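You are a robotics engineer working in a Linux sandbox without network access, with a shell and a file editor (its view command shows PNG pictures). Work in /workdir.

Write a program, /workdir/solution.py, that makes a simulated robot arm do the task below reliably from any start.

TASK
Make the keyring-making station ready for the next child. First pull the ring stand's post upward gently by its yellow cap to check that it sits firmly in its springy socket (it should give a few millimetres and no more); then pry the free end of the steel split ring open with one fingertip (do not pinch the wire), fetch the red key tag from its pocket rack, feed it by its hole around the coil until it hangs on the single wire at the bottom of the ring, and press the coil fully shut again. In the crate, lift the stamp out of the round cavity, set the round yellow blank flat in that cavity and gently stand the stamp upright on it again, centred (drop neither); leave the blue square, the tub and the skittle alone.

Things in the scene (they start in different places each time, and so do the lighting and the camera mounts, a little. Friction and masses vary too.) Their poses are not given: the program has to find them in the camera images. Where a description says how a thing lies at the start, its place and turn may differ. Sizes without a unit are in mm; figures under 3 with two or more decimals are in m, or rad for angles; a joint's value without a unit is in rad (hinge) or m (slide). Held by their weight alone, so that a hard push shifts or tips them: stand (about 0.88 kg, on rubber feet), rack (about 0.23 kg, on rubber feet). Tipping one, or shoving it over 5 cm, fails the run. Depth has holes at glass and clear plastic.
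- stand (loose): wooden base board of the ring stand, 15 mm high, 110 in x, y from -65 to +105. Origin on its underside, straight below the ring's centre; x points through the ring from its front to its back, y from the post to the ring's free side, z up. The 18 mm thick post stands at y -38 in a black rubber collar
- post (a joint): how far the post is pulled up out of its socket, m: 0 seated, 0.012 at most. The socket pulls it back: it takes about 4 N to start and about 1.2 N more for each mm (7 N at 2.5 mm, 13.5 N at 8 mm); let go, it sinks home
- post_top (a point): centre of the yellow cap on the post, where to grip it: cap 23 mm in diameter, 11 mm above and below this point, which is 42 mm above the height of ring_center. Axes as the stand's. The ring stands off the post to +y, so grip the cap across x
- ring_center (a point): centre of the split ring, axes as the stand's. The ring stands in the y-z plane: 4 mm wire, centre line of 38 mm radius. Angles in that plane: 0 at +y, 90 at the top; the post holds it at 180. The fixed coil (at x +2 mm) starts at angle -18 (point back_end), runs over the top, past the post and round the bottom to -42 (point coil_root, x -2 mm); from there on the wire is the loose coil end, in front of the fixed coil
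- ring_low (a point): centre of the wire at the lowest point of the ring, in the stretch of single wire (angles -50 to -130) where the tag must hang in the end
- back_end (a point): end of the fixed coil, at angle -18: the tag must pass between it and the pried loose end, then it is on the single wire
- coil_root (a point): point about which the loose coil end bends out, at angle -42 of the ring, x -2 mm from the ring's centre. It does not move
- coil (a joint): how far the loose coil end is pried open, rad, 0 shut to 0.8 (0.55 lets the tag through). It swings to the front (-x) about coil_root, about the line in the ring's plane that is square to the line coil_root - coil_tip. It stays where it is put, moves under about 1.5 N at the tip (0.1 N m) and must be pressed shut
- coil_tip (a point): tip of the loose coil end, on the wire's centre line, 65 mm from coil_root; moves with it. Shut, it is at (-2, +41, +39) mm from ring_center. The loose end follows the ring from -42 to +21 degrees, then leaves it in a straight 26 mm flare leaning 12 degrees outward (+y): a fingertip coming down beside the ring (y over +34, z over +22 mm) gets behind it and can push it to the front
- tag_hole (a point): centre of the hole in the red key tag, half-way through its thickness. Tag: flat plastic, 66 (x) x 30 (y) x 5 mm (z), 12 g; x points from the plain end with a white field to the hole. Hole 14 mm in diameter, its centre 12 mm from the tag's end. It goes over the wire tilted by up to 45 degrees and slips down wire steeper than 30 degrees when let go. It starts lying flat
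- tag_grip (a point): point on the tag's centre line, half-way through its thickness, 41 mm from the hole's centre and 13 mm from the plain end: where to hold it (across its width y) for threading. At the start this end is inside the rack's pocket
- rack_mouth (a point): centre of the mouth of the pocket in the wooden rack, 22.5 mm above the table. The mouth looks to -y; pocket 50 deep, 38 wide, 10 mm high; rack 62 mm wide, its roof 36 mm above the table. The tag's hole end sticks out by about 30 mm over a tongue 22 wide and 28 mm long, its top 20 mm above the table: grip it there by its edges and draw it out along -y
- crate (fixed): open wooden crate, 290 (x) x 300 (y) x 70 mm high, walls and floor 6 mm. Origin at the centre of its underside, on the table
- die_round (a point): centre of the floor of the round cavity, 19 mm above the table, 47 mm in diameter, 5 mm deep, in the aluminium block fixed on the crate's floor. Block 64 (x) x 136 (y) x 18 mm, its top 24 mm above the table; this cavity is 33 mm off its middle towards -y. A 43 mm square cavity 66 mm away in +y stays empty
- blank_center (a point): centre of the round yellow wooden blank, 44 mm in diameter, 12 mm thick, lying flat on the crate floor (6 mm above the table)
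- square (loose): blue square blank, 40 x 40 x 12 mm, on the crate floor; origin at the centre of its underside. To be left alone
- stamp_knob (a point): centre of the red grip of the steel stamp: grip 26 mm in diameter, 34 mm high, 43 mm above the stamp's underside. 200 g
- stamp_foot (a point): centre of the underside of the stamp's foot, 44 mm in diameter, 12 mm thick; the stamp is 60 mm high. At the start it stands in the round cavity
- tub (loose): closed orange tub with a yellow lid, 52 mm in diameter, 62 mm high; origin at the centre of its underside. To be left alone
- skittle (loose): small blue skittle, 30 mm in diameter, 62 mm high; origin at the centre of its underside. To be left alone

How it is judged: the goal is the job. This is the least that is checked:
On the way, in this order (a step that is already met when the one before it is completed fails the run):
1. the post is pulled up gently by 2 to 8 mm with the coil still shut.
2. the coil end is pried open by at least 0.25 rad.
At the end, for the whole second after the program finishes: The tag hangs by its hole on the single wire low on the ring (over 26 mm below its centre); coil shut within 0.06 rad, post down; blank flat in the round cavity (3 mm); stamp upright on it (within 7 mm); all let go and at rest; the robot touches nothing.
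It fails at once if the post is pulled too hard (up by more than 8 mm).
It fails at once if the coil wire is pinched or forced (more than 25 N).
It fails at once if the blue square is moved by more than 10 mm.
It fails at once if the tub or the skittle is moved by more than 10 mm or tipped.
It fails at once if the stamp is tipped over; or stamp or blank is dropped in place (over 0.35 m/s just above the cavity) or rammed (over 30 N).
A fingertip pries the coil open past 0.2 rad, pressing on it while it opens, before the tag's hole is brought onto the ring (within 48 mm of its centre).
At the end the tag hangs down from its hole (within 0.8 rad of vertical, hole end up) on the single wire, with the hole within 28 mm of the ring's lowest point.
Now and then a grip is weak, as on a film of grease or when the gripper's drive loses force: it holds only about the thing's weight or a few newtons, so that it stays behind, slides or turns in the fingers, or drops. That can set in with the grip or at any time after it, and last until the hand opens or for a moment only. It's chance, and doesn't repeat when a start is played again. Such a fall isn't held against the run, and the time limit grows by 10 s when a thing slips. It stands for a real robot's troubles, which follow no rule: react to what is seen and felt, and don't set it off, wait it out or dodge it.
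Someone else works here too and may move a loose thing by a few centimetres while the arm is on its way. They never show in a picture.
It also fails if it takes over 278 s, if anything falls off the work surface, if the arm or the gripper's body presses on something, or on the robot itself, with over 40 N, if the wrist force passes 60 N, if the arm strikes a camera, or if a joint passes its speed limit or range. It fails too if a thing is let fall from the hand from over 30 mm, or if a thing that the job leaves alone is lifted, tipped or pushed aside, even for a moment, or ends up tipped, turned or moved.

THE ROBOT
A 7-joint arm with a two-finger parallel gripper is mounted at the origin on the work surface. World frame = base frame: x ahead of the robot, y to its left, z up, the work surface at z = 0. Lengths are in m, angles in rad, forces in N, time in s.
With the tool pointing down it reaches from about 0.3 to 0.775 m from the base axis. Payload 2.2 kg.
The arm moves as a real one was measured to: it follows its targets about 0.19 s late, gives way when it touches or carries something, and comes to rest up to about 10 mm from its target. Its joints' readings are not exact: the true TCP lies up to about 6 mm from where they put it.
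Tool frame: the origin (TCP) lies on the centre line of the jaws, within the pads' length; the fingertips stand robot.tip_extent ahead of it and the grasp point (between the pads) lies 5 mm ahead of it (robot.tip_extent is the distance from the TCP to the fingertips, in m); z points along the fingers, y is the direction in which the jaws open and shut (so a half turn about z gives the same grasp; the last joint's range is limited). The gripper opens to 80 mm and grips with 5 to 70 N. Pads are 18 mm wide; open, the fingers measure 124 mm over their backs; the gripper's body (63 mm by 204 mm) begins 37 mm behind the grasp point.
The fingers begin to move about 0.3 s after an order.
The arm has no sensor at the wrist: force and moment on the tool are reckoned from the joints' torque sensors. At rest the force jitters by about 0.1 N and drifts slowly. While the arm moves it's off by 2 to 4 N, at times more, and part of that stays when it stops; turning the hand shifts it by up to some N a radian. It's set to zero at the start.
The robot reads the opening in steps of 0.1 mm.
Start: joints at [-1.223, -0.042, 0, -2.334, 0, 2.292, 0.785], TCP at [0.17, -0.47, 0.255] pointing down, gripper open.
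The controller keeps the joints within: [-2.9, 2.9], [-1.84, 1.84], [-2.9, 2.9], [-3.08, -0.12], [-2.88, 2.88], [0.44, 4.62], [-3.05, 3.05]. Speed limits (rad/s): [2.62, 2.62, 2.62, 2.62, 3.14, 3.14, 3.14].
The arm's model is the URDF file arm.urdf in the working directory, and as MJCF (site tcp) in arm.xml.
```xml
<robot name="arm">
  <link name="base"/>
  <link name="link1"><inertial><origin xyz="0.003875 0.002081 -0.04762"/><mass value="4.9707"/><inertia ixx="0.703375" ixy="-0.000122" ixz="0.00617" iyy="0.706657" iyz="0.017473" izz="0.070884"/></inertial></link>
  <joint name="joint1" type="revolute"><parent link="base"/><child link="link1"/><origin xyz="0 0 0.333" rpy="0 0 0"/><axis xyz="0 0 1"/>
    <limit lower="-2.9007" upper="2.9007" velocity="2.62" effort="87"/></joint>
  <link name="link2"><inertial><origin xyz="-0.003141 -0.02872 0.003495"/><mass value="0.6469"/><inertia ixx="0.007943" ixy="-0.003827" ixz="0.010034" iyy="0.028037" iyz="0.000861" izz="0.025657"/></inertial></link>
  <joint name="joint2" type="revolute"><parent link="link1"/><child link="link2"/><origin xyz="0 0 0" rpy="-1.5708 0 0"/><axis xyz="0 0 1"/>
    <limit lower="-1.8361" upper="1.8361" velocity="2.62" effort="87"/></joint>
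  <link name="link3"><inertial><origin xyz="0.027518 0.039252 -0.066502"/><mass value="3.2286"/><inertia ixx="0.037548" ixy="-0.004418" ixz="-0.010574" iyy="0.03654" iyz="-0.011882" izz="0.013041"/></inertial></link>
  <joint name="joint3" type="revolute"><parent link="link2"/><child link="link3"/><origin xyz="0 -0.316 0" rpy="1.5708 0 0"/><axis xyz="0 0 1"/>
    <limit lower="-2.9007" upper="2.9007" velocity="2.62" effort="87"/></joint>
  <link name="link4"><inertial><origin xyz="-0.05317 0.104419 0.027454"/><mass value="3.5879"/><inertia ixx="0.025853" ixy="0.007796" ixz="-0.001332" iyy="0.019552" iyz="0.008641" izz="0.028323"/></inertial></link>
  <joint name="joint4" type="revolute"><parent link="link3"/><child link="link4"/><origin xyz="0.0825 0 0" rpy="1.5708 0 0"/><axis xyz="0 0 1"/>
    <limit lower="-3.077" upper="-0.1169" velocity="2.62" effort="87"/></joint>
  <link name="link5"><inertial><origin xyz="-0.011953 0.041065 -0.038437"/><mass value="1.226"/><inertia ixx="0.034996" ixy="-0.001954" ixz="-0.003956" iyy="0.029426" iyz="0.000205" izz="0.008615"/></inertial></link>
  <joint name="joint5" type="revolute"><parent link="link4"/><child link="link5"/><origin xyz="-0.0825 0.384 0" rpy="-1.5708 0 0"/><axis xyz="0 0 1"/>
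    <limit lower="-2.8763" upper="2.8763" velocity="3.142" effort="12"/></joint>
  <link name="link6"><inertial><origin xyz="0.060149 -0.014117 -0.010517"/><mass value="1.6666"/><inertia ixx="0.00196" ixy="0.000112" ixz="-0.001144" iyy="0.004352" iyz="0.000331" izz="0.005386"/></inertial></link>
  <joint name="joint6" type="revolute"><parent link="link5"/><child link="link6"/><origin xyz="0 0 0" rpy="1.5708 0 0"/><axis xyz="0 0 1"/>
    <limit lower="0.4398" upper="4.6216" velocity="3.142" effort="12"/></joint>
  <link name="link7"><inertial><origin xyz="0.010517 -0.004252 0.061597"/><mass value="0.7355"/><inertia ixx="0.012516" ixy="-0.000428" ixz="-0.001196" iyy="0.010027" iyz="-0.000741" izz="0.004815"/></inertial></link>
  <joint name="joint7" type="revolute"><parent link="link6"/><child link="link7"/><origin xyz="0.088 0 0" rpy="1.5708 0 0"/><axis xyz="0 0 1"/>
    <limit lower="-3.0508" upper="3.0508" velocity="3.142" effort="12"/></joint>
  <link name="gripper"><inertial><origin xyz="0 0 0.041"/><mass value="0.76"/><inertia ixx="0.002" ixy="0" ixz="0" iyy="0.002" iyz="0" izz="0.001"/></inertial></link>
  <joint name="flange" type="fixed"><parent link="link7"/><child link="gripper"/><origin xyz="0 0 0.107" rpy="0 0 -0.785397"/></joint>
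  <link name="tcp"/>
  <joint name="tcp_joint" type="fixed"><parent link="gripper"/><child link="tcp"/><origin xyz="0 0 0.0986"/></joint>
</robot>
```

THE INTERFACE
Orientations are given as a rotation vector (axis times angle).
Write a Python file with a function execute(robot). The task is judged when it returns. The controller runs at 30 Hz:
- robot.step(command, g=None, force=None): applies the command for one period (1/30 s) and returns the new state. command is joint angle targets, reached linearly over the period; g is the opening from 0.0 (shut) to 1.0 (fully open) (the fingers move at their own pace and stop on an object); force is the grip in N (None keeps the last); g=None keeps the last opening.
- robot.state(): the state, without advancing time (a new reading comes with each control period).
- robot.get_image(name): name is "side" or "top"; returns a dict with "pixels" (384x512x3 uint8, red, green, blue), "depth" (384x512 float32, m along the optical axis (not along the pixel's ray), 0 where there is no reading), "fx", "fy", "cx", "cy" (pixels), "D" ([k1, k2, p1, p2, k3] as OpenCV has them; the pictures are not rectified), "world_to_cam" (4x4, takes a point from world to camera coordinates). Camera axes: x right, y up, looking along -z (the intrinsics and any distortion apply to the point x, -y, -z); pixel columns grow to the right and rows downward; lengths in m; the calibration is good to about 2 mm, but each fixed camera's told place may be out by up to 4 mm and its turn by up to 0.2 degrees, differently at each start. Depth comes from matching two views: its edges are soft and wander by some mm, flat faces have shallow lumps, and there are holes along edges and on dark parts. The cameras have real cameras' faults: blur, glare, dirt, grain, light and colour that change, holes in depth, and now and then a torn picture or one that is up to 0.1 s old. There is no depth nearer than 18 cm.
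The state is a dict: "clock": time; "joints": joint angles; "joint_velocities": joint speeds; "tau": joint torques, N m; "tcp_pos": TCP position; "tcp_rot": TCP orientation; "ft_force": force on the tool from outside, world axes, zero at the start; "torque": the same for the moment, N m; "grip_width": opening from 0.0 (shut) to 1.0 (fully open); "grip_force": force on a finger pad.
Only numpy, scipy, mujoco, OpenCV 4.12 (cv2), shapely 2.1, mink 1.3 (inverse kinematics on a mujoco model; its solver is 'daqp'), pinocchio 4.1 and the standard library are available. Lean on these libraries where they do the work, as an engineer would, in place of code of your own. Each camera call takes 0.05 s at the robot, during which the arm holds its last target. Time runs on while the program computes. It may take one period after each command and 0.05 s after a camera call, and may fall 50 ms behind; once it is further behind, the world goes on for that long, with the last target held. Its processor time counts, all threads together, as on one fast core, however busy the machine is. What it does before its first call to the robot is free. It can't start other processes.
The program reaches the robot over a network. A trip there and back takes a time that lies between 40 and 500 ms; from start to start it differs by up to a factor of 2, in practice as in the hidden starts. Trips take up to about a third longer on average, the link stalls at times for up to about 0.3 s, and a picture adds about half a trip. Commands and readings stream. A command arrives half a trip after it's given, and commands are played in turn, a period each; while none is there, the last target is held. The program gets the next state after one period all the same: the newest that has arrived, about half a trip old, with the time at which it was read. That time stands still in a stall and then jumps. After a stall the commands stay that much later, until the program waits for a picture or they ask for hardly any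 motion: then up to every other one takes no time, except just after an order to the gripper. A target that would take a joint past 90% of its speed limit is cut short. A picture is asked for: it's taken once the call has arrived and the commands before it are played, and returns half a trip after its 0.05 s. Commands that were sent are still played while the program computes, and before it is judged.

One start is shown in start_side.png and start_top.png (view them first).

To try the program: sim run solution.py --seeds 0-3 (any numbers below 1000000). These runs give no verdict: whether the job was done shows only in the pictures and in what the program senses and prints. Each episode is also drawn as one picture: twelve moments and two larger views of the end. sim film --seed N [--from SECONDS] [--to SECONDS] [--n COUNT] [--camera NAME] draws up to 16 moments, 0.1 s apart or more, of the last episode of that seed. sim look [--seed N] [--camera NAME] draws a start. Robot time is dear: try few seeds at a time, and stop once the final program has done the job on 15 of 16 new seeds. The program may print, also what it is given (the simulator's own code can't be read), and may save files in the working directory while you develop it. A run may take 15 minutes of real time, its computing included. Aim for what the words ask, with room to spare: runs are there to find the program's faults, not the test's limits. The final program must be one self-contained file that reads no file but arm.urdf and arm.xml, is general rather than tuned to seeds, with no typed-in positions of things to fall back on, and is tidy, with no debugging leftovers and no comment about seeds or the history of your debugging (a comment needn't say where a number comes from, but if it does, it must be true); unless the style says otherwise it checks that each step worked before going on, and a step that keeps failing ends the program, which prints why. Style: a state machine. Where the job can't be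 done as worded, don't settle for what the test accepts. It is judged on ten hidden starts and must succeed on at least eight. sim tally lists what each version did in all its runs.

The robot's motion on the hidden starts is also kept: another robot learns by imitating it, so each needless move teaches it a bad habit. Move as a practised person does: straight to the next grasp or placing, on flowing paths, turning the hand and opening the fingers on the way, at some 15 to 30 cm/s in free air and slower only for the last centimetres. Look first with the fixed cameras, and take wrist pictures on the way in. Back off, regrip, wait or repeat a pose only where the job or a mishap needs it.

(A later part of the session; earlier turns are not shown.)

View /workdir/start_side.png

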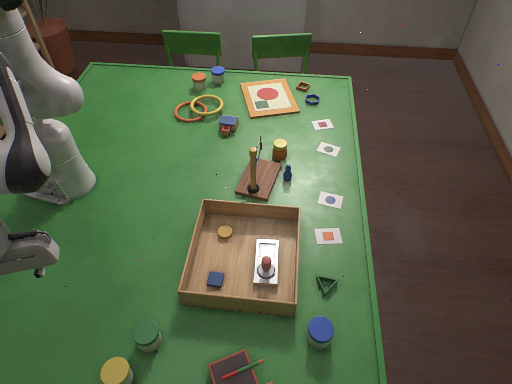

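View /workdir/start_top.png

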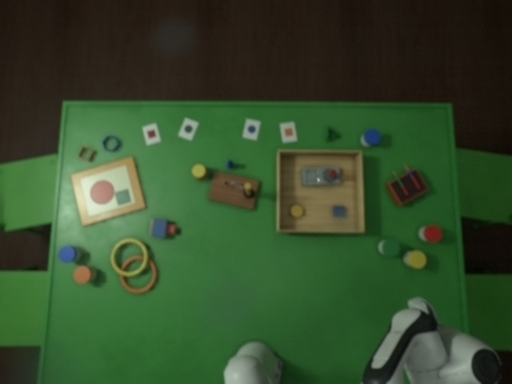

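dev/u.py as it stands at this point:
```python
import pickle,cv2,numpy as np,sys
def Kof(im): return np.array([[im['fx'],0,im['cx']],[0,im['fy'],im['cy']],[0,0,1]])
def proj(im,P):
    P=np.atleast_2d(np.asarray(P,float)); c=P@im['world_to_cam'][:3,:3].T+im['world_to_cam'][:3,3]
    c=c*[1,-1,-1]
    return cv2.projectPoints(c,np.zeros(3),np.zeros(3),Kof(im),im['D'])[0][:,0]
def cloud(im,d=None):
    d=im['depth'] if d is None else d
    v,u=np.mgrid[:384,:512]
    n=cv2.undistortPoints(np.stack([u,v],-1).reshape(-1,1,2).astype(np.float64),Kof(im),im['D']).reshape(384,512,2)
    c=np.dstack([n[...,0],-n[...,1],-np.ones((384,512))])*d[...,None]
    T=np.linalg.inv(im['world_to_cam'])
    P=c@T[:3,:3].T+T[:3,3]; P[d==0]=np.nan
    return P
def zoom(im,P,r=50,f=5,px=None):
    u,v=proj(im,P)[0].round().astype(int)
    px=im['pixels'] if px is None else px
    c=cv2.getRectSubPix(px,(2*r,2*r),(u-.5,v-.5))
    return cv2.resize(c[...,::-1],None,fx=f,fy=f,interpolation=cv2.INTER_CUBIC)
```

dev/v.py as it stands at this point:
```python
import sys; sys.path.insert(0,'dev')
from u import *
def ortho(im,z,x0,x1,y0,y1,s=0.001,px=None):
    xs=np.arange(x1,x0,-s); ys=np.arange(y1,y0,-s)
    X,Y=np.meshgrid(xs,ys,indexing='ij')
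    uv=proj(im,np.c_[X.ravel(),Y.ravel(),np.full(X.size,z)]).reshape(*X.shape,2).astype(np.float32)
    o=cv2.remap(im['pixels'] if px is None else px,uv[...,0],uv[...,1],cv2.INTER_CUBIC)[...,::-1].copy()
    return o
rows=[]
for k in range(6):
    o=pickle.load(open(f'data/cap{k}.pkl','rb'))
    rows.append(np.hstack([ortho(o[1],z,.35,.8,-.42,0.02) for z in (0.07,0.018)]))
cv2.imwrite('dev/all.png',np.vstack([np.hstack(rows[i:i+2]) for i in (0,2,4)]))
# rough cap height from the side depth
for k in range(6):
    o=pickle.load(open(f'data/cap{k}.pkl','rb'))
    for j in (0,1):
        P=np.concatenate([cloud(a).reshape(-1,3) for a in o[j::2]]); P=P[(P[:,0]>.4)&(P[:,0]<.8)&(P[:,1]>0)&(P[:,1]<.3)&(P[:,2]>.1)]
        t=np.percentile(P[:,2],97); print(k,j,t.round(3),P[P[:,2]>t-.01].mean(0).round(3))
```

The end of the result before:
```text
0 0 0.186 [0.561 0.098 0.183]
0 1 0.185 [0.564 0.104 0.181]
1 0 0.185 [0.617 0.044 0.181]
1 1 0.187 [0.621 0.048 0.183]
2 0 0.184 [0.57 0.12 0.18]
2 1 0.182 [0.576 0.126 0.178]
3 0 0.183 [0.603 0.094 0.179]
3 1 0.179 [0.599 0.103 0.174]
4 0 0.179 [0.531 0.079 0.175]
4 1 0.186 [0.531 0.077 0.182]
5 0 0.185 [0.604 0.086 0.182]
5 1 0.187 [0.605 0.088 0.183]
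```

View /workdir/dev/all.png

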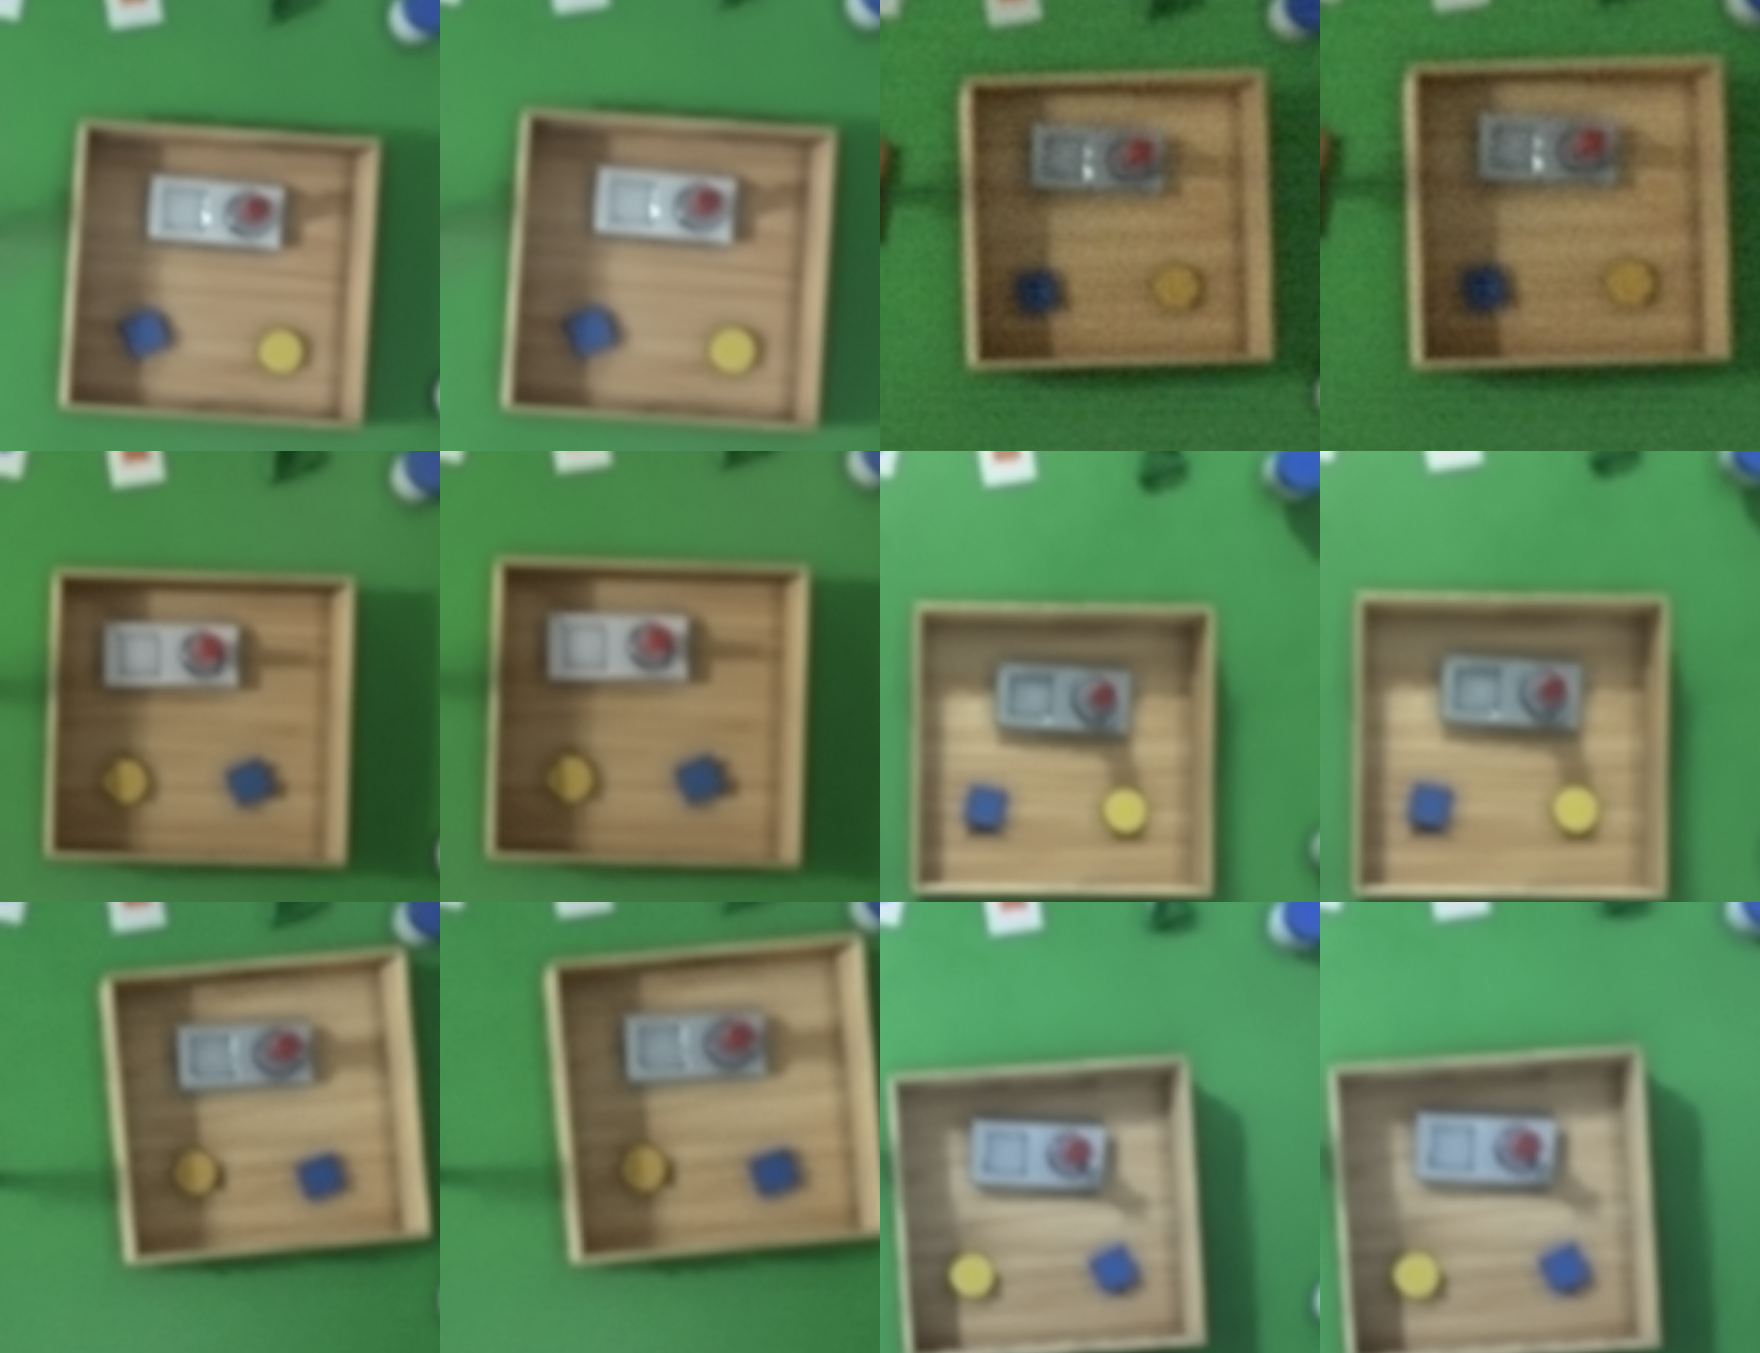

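```bash
cd /workdir; cat > dev/ident.py <<'E'
import numpy as np, pickle, time, os, mujoco, mink
from scipy.spatial.transform import Rotation as Rot, Slerp
def execute(robot):
    m=mujoco.MjModel.from_xml_path('/workdir/arm.xml'); cfg=mink.Configuration(m)
    task=mink.FrameTask('tcp','site',1.0,0.3,lm_damping=1e-4); post=mink.PostureTask(m,1e-3)
    lim=[mink.ConfigurationLimit(m)]
    s=robot.state(); cfg.update(s['joints'])
    log=[]; ims=[]; cur=[s['tcp_pos'].copy(),Rot.from_rotvec(s['tcp_rot'])]
    def ik(p,R):
        task.set_target(mink.SE3.from_rotation_and_translation(mink.SO3.from_matrix(R.as_matrix()),p))
        for i in range(2):
            q=cfg.q.copy(); q[2]*=0.9; post.set_target(q)
            cfg.integrate_inplace(mink.solve_ik(cfg,[task,post],1.0,'daqp',1e-9,limits=lim),1.0)
        return cfg.q.copy()
    G=[1.0]
    def step(q):
        s=robot.step(q,G[0]); log.append((q.copy(),G[0],s,time.process_time())); return s
    def move(p,R,T,hold=0):
        p=np.array(p); sl=Slerp([0,1],Rot.concatenate([cur[1],R])); n=int(T*30)
        for i in range(1,n+1):
            t=i/n; u=t**3*(10-15*t+6*t*t); step(ik(cur[0]+(p-cur[0])*u,sl(min(u,1))))
        cur[:]=[p,R]
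        for i in range(int(hold*30)): step(cfg.q)
    def snap():
        for n in('side','top'):
            im=robot.get_image(n); im['name']=n; im['state']=robot.state(); ims.append(im)
    def down(yaw,pitch=0): return Rot.from_euler('z',yaw)*Rot.from_euler('y',-pitch)*Rot.from_euler('x',np.pi)
    snap()
    R=down(-np.pi/2)
    move([.57,.10,.225],R,3.5,1.5); snap()
    for ax in range(3):
        d=np.eye(3)[ax]
        move(cur[0]+d*.02,R,2.0,.6); move(cur[0]-d*.02,R,2.0,.6)
    G[0]=0.4
    move([.57,.10,.225],R,.5,1.5); snap()
    move([.45,.2,.25],R,1.2); move([.44,.28,.10],R,1.5,1); snap()
    move([.42,.2,.25],down(-.7,.3),1.5); move([.45,.17,.2],down(0,.7),1.5,1); snap()
    for ax in range(3):
        d=np.eye(3)[ax]
        move(cur[0]+d*.02,cur[1],1.0,.6); move(cur[0]-d*.02,cur[1],1.0,.6)
    move([.45,.1,.28],down(0,.3),1.);G[0]=0.8; move([.58,-.22,.13],down(0),2.,1); snap()
    G[0]=0; move([.5,-.22,.14],down(-.8),1.5,1.5); snap()
    pickle.dump((log,ims),open(f'/workdir/data/id{len([f for f in os.listdir("/workdir/data") if f.startswith("id")])}.pkl','wb'))
E
sim run dev/ident.py --seeds 0; sim run dev/ident.py --seeds 3
cat > dev/v.py <<'E'
import sys; sys.path.insert(0,'dev')
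from u import *
log,ims=pickle.load(open('data/id0.pkl','rb'))
log,ims1=pickle.load(open('data/id1.pkl','rb'))
r=[zoom(im,im['state']['tcp_pos']+[0,0,.03],55,4.5) for im in ims[2:]+ims1[2:6][:2]+ims1[8:10]]
cv2.imwrite('dev/all.png',np.vstack([np.hstack(r[i:i+4]) for i in (0,4,8,12)]))
E
python dev/v.py; python -c "import matplotlib"
```

View /workdir/dev/all.png

```text
seed 0: ran (53.95 s, 0.08 s of it while the program computed)
  peaks (forces smoothed over 0.04 s; joint_speed as a share of its limit): {'wrist_N': 1.66, 'joint_speed': 0.71}
seed 0 drawn, picture: /workdir/pics/film_7_0.png
1 run
seed 3: ran (54.19 s, 0.08 s of it while the program computed)
  peaks (forces smoothed over 0.04 s; joint_speed as a share of its limit): {'wrist_N': 1.66, 'joint_speed': 0.71}
seed 3 drawn, picture: /workdir/pics/film_8_3.png
1 run
Traceback (most recent call last):
  File "<string>", line 1, in <module>
    import matplotlib
ModuleNotFoundError: No module named 'matplotlib'
```

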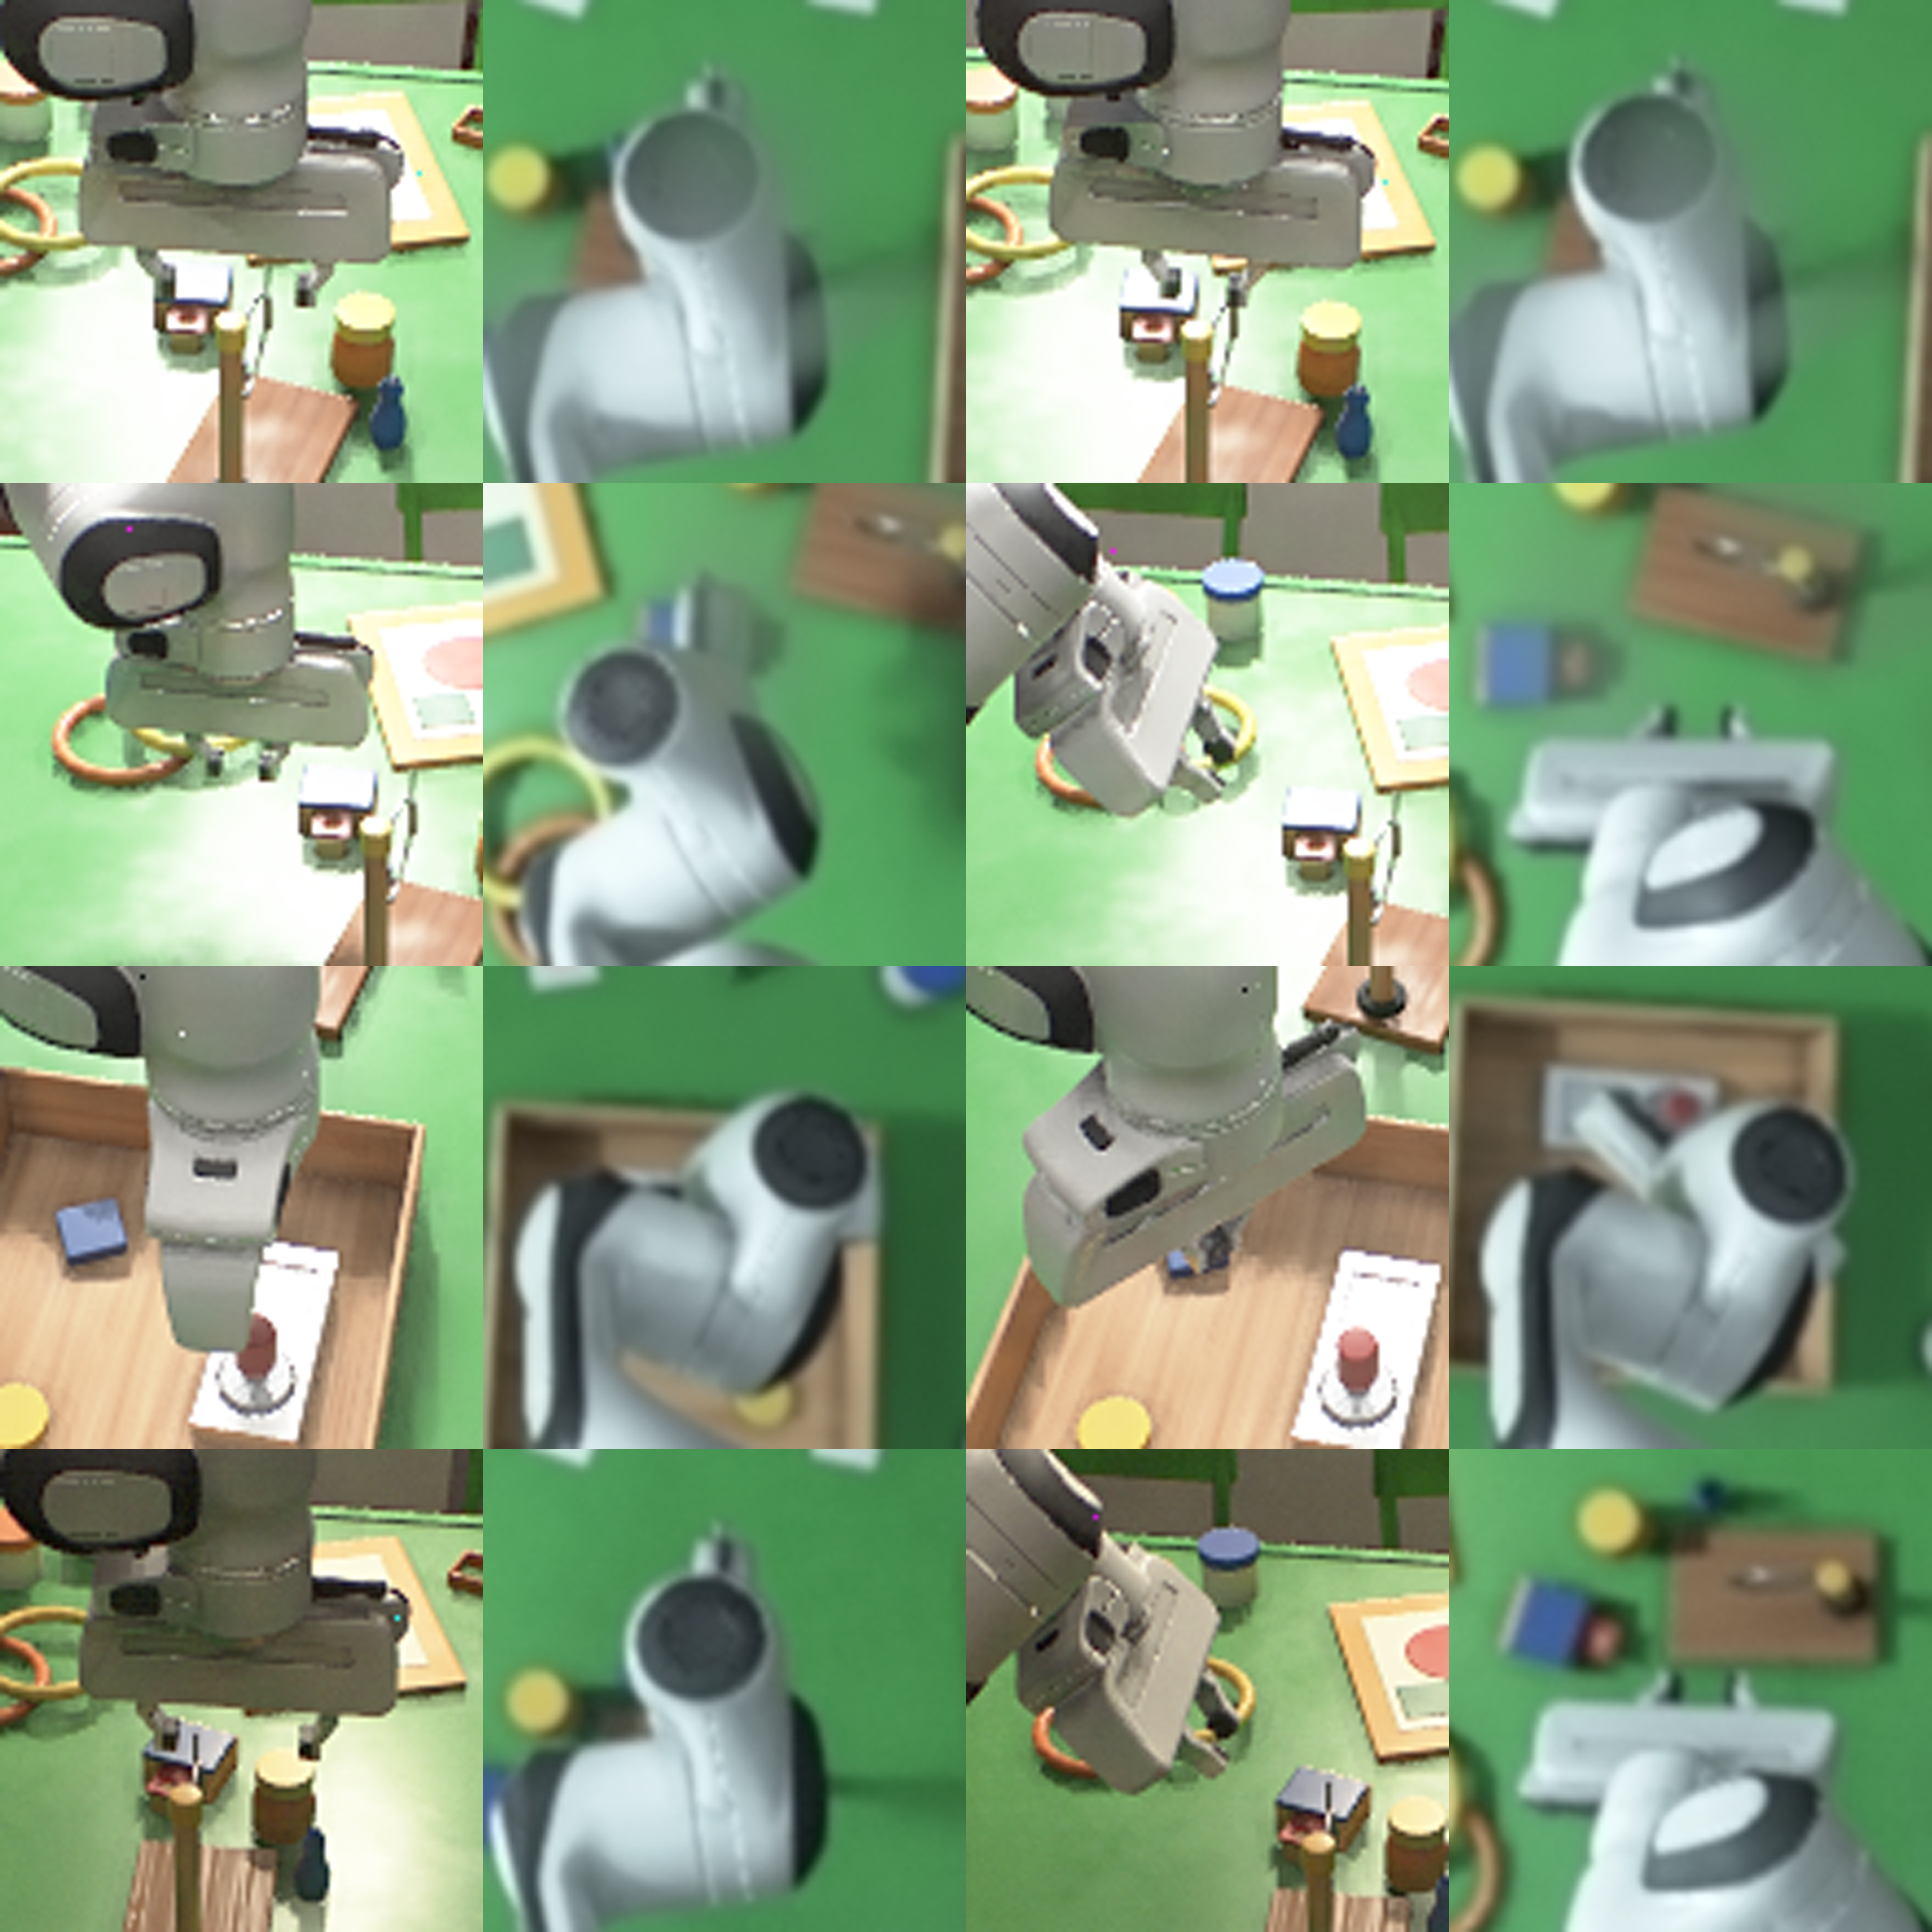

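```bash
cd /workdir; cat >> dev/u.py <<'E'
import mujoco
_m=mujoco.MjModel.from_xml_path('/workdir/arm.xml'); _d=mujoco.MjData(_m)
def fk(q):
    _d.qpos[:]=q; mujoco.mj_kinematics(_m,_d); return _d.site_xpos[0].copy(),_d.site_xmat[0].reshape(3,3).copy()
def jac(q):
    _d.qpos[:]=q; mujoco.mj_kinematics(_m,_d); mujoco.mj_comPos(_m,_d); J=np.zeros((6,7)); mujoco.mj_jacSite(_m,_d,J[:3],J[3:],0); return J
def plot(panels,fn='dev/all.png',W=1900,H=190,marks=()):
    cols=[(0,0,220),(0,150,0),(220,0,0),(0,160,200),(200,0,200),(150,150,0),(0,0,0)]
    out=[]
    for name,t,Y in panels:
        Y=np.asarray(Y,float).reshape(len(t),-1); t=np.asarray(t); im=np.full((H,W,3),255,np.uint8)
        lo,hi=np.nanmin(Y),np.nanmax(Y); hi+=1e-9
        X=lambda t_:(50+(t_-t[0])/(t[-1]-t[0])*(W-60)); Yp=lambda y:H-8-(y-lo)/(hi-lo)*(H-16)
        st=10**np.floor(np.log10((hi-lo)/2)); st*=(1 if (hi-lo)/st<8 else 2 if (hi-lo)/st<14 else 5)
        for y in np.arange(np.ceil(lo/st)*st,hi,st):
            cv2.line(im,(50,int(Yp(y))),(W,int(Yp(y))),(220,220,220)); cv2.putText(im,f'{y:.4g}' if abs(y)>1e-9 else '0',(0,int(Yp(y))+4),0,.4,(0,0,0))
        dt=1 if t[-1]-t[0]<45 else 5
        for x in np.arange(np.ceil(t[0]/dt)*dt,t[-1],dt):
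            cv2.line(im,(int(X(x)),0),(int(X(x)),H),(220,220,220)); cv2.putText(im,f'{x:.0f}',(int(X(x)),H-2),0,.35,(0,0,0))
        for x,s in marks:
            if t[0]<=x<=t[-1]: cv2.line(im,(int(X(x)),0),(int(X(x)),H),(120,120,255)); cv2.putText(im,s,(int(X(x)),24),0,.4,(0,0,160))
        for k in range(Y.shape[1]):
            cv2.polylines(im,[np.c_[X(t),Yp(Y[:,k])].astype(np.int32)],False,cols[k%7],1,cv2.LINE_AA)
        cv2.putText(im,name,(60,12),0,.5,(0,0,0)); im[-1]=0; out.append(im)
    cv2.imwrite(fn,np.vstack(out))
E
cat > dev/v.py <<'E'
import sys; sys.path.insert(0,'dev')
from u import *
log,ims=pickle.load(open('data/id0.pkl','rb'))
C=np.array([l[0] for l in log]); S=[l[2] for l in log]; Q=np.array([s['joints'] for s in S]); t=np.arange(len(C))/30
ck=np.array([s['clock'] for s in S])
for lag in range(5,20): print(lag,np.abs(Q[lag:]-C[:-lag]).mean().round(5),end='; ')
L=12
Cl=np.vstack([np.tile(C[0],(L,1)),C[:-L]])
Pc=np.array([fk(q)[0] for q in Cl]); P=np.array([s['tcp_pos'] for s in S])
F=np.array([s['ft_force'] for s in S])
plot([('dclock',t[1:],np.clip(np.diff(ck),0,.3)),('cart err',t,np.clip((P-Pc)*1000,-12,12)),('q1-4 err mrad',t,np.clip((Q-Cl)[:,:4]*1000,-20,20)),('q5-7 err',t,np.clip((Q-Cl)[:,4:]*1000,-40,40)),('qd',t,np.clip(np.gradient(Cl,axis=0)*30,-.1,.1)),('F',t,F),('M',t,[s['torque'] for s in S]),('g',t,[[l[1],l[2]['grip_width']] for l in log])],H=220)
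E
python dev/v.py
```

View /workdir/dev/all.png

```text
5 0.03875; 6 0.0365; 7 0.03425; 8 0.03198; 9 0.02971; 10 0.02742; 11 0.02514; 12 0.02287; 13 0.02063; 14 0.01892; 15 0.01758; 16 0.01658; 17 0.01605; 18 0.01619; 19 0.01707;
```

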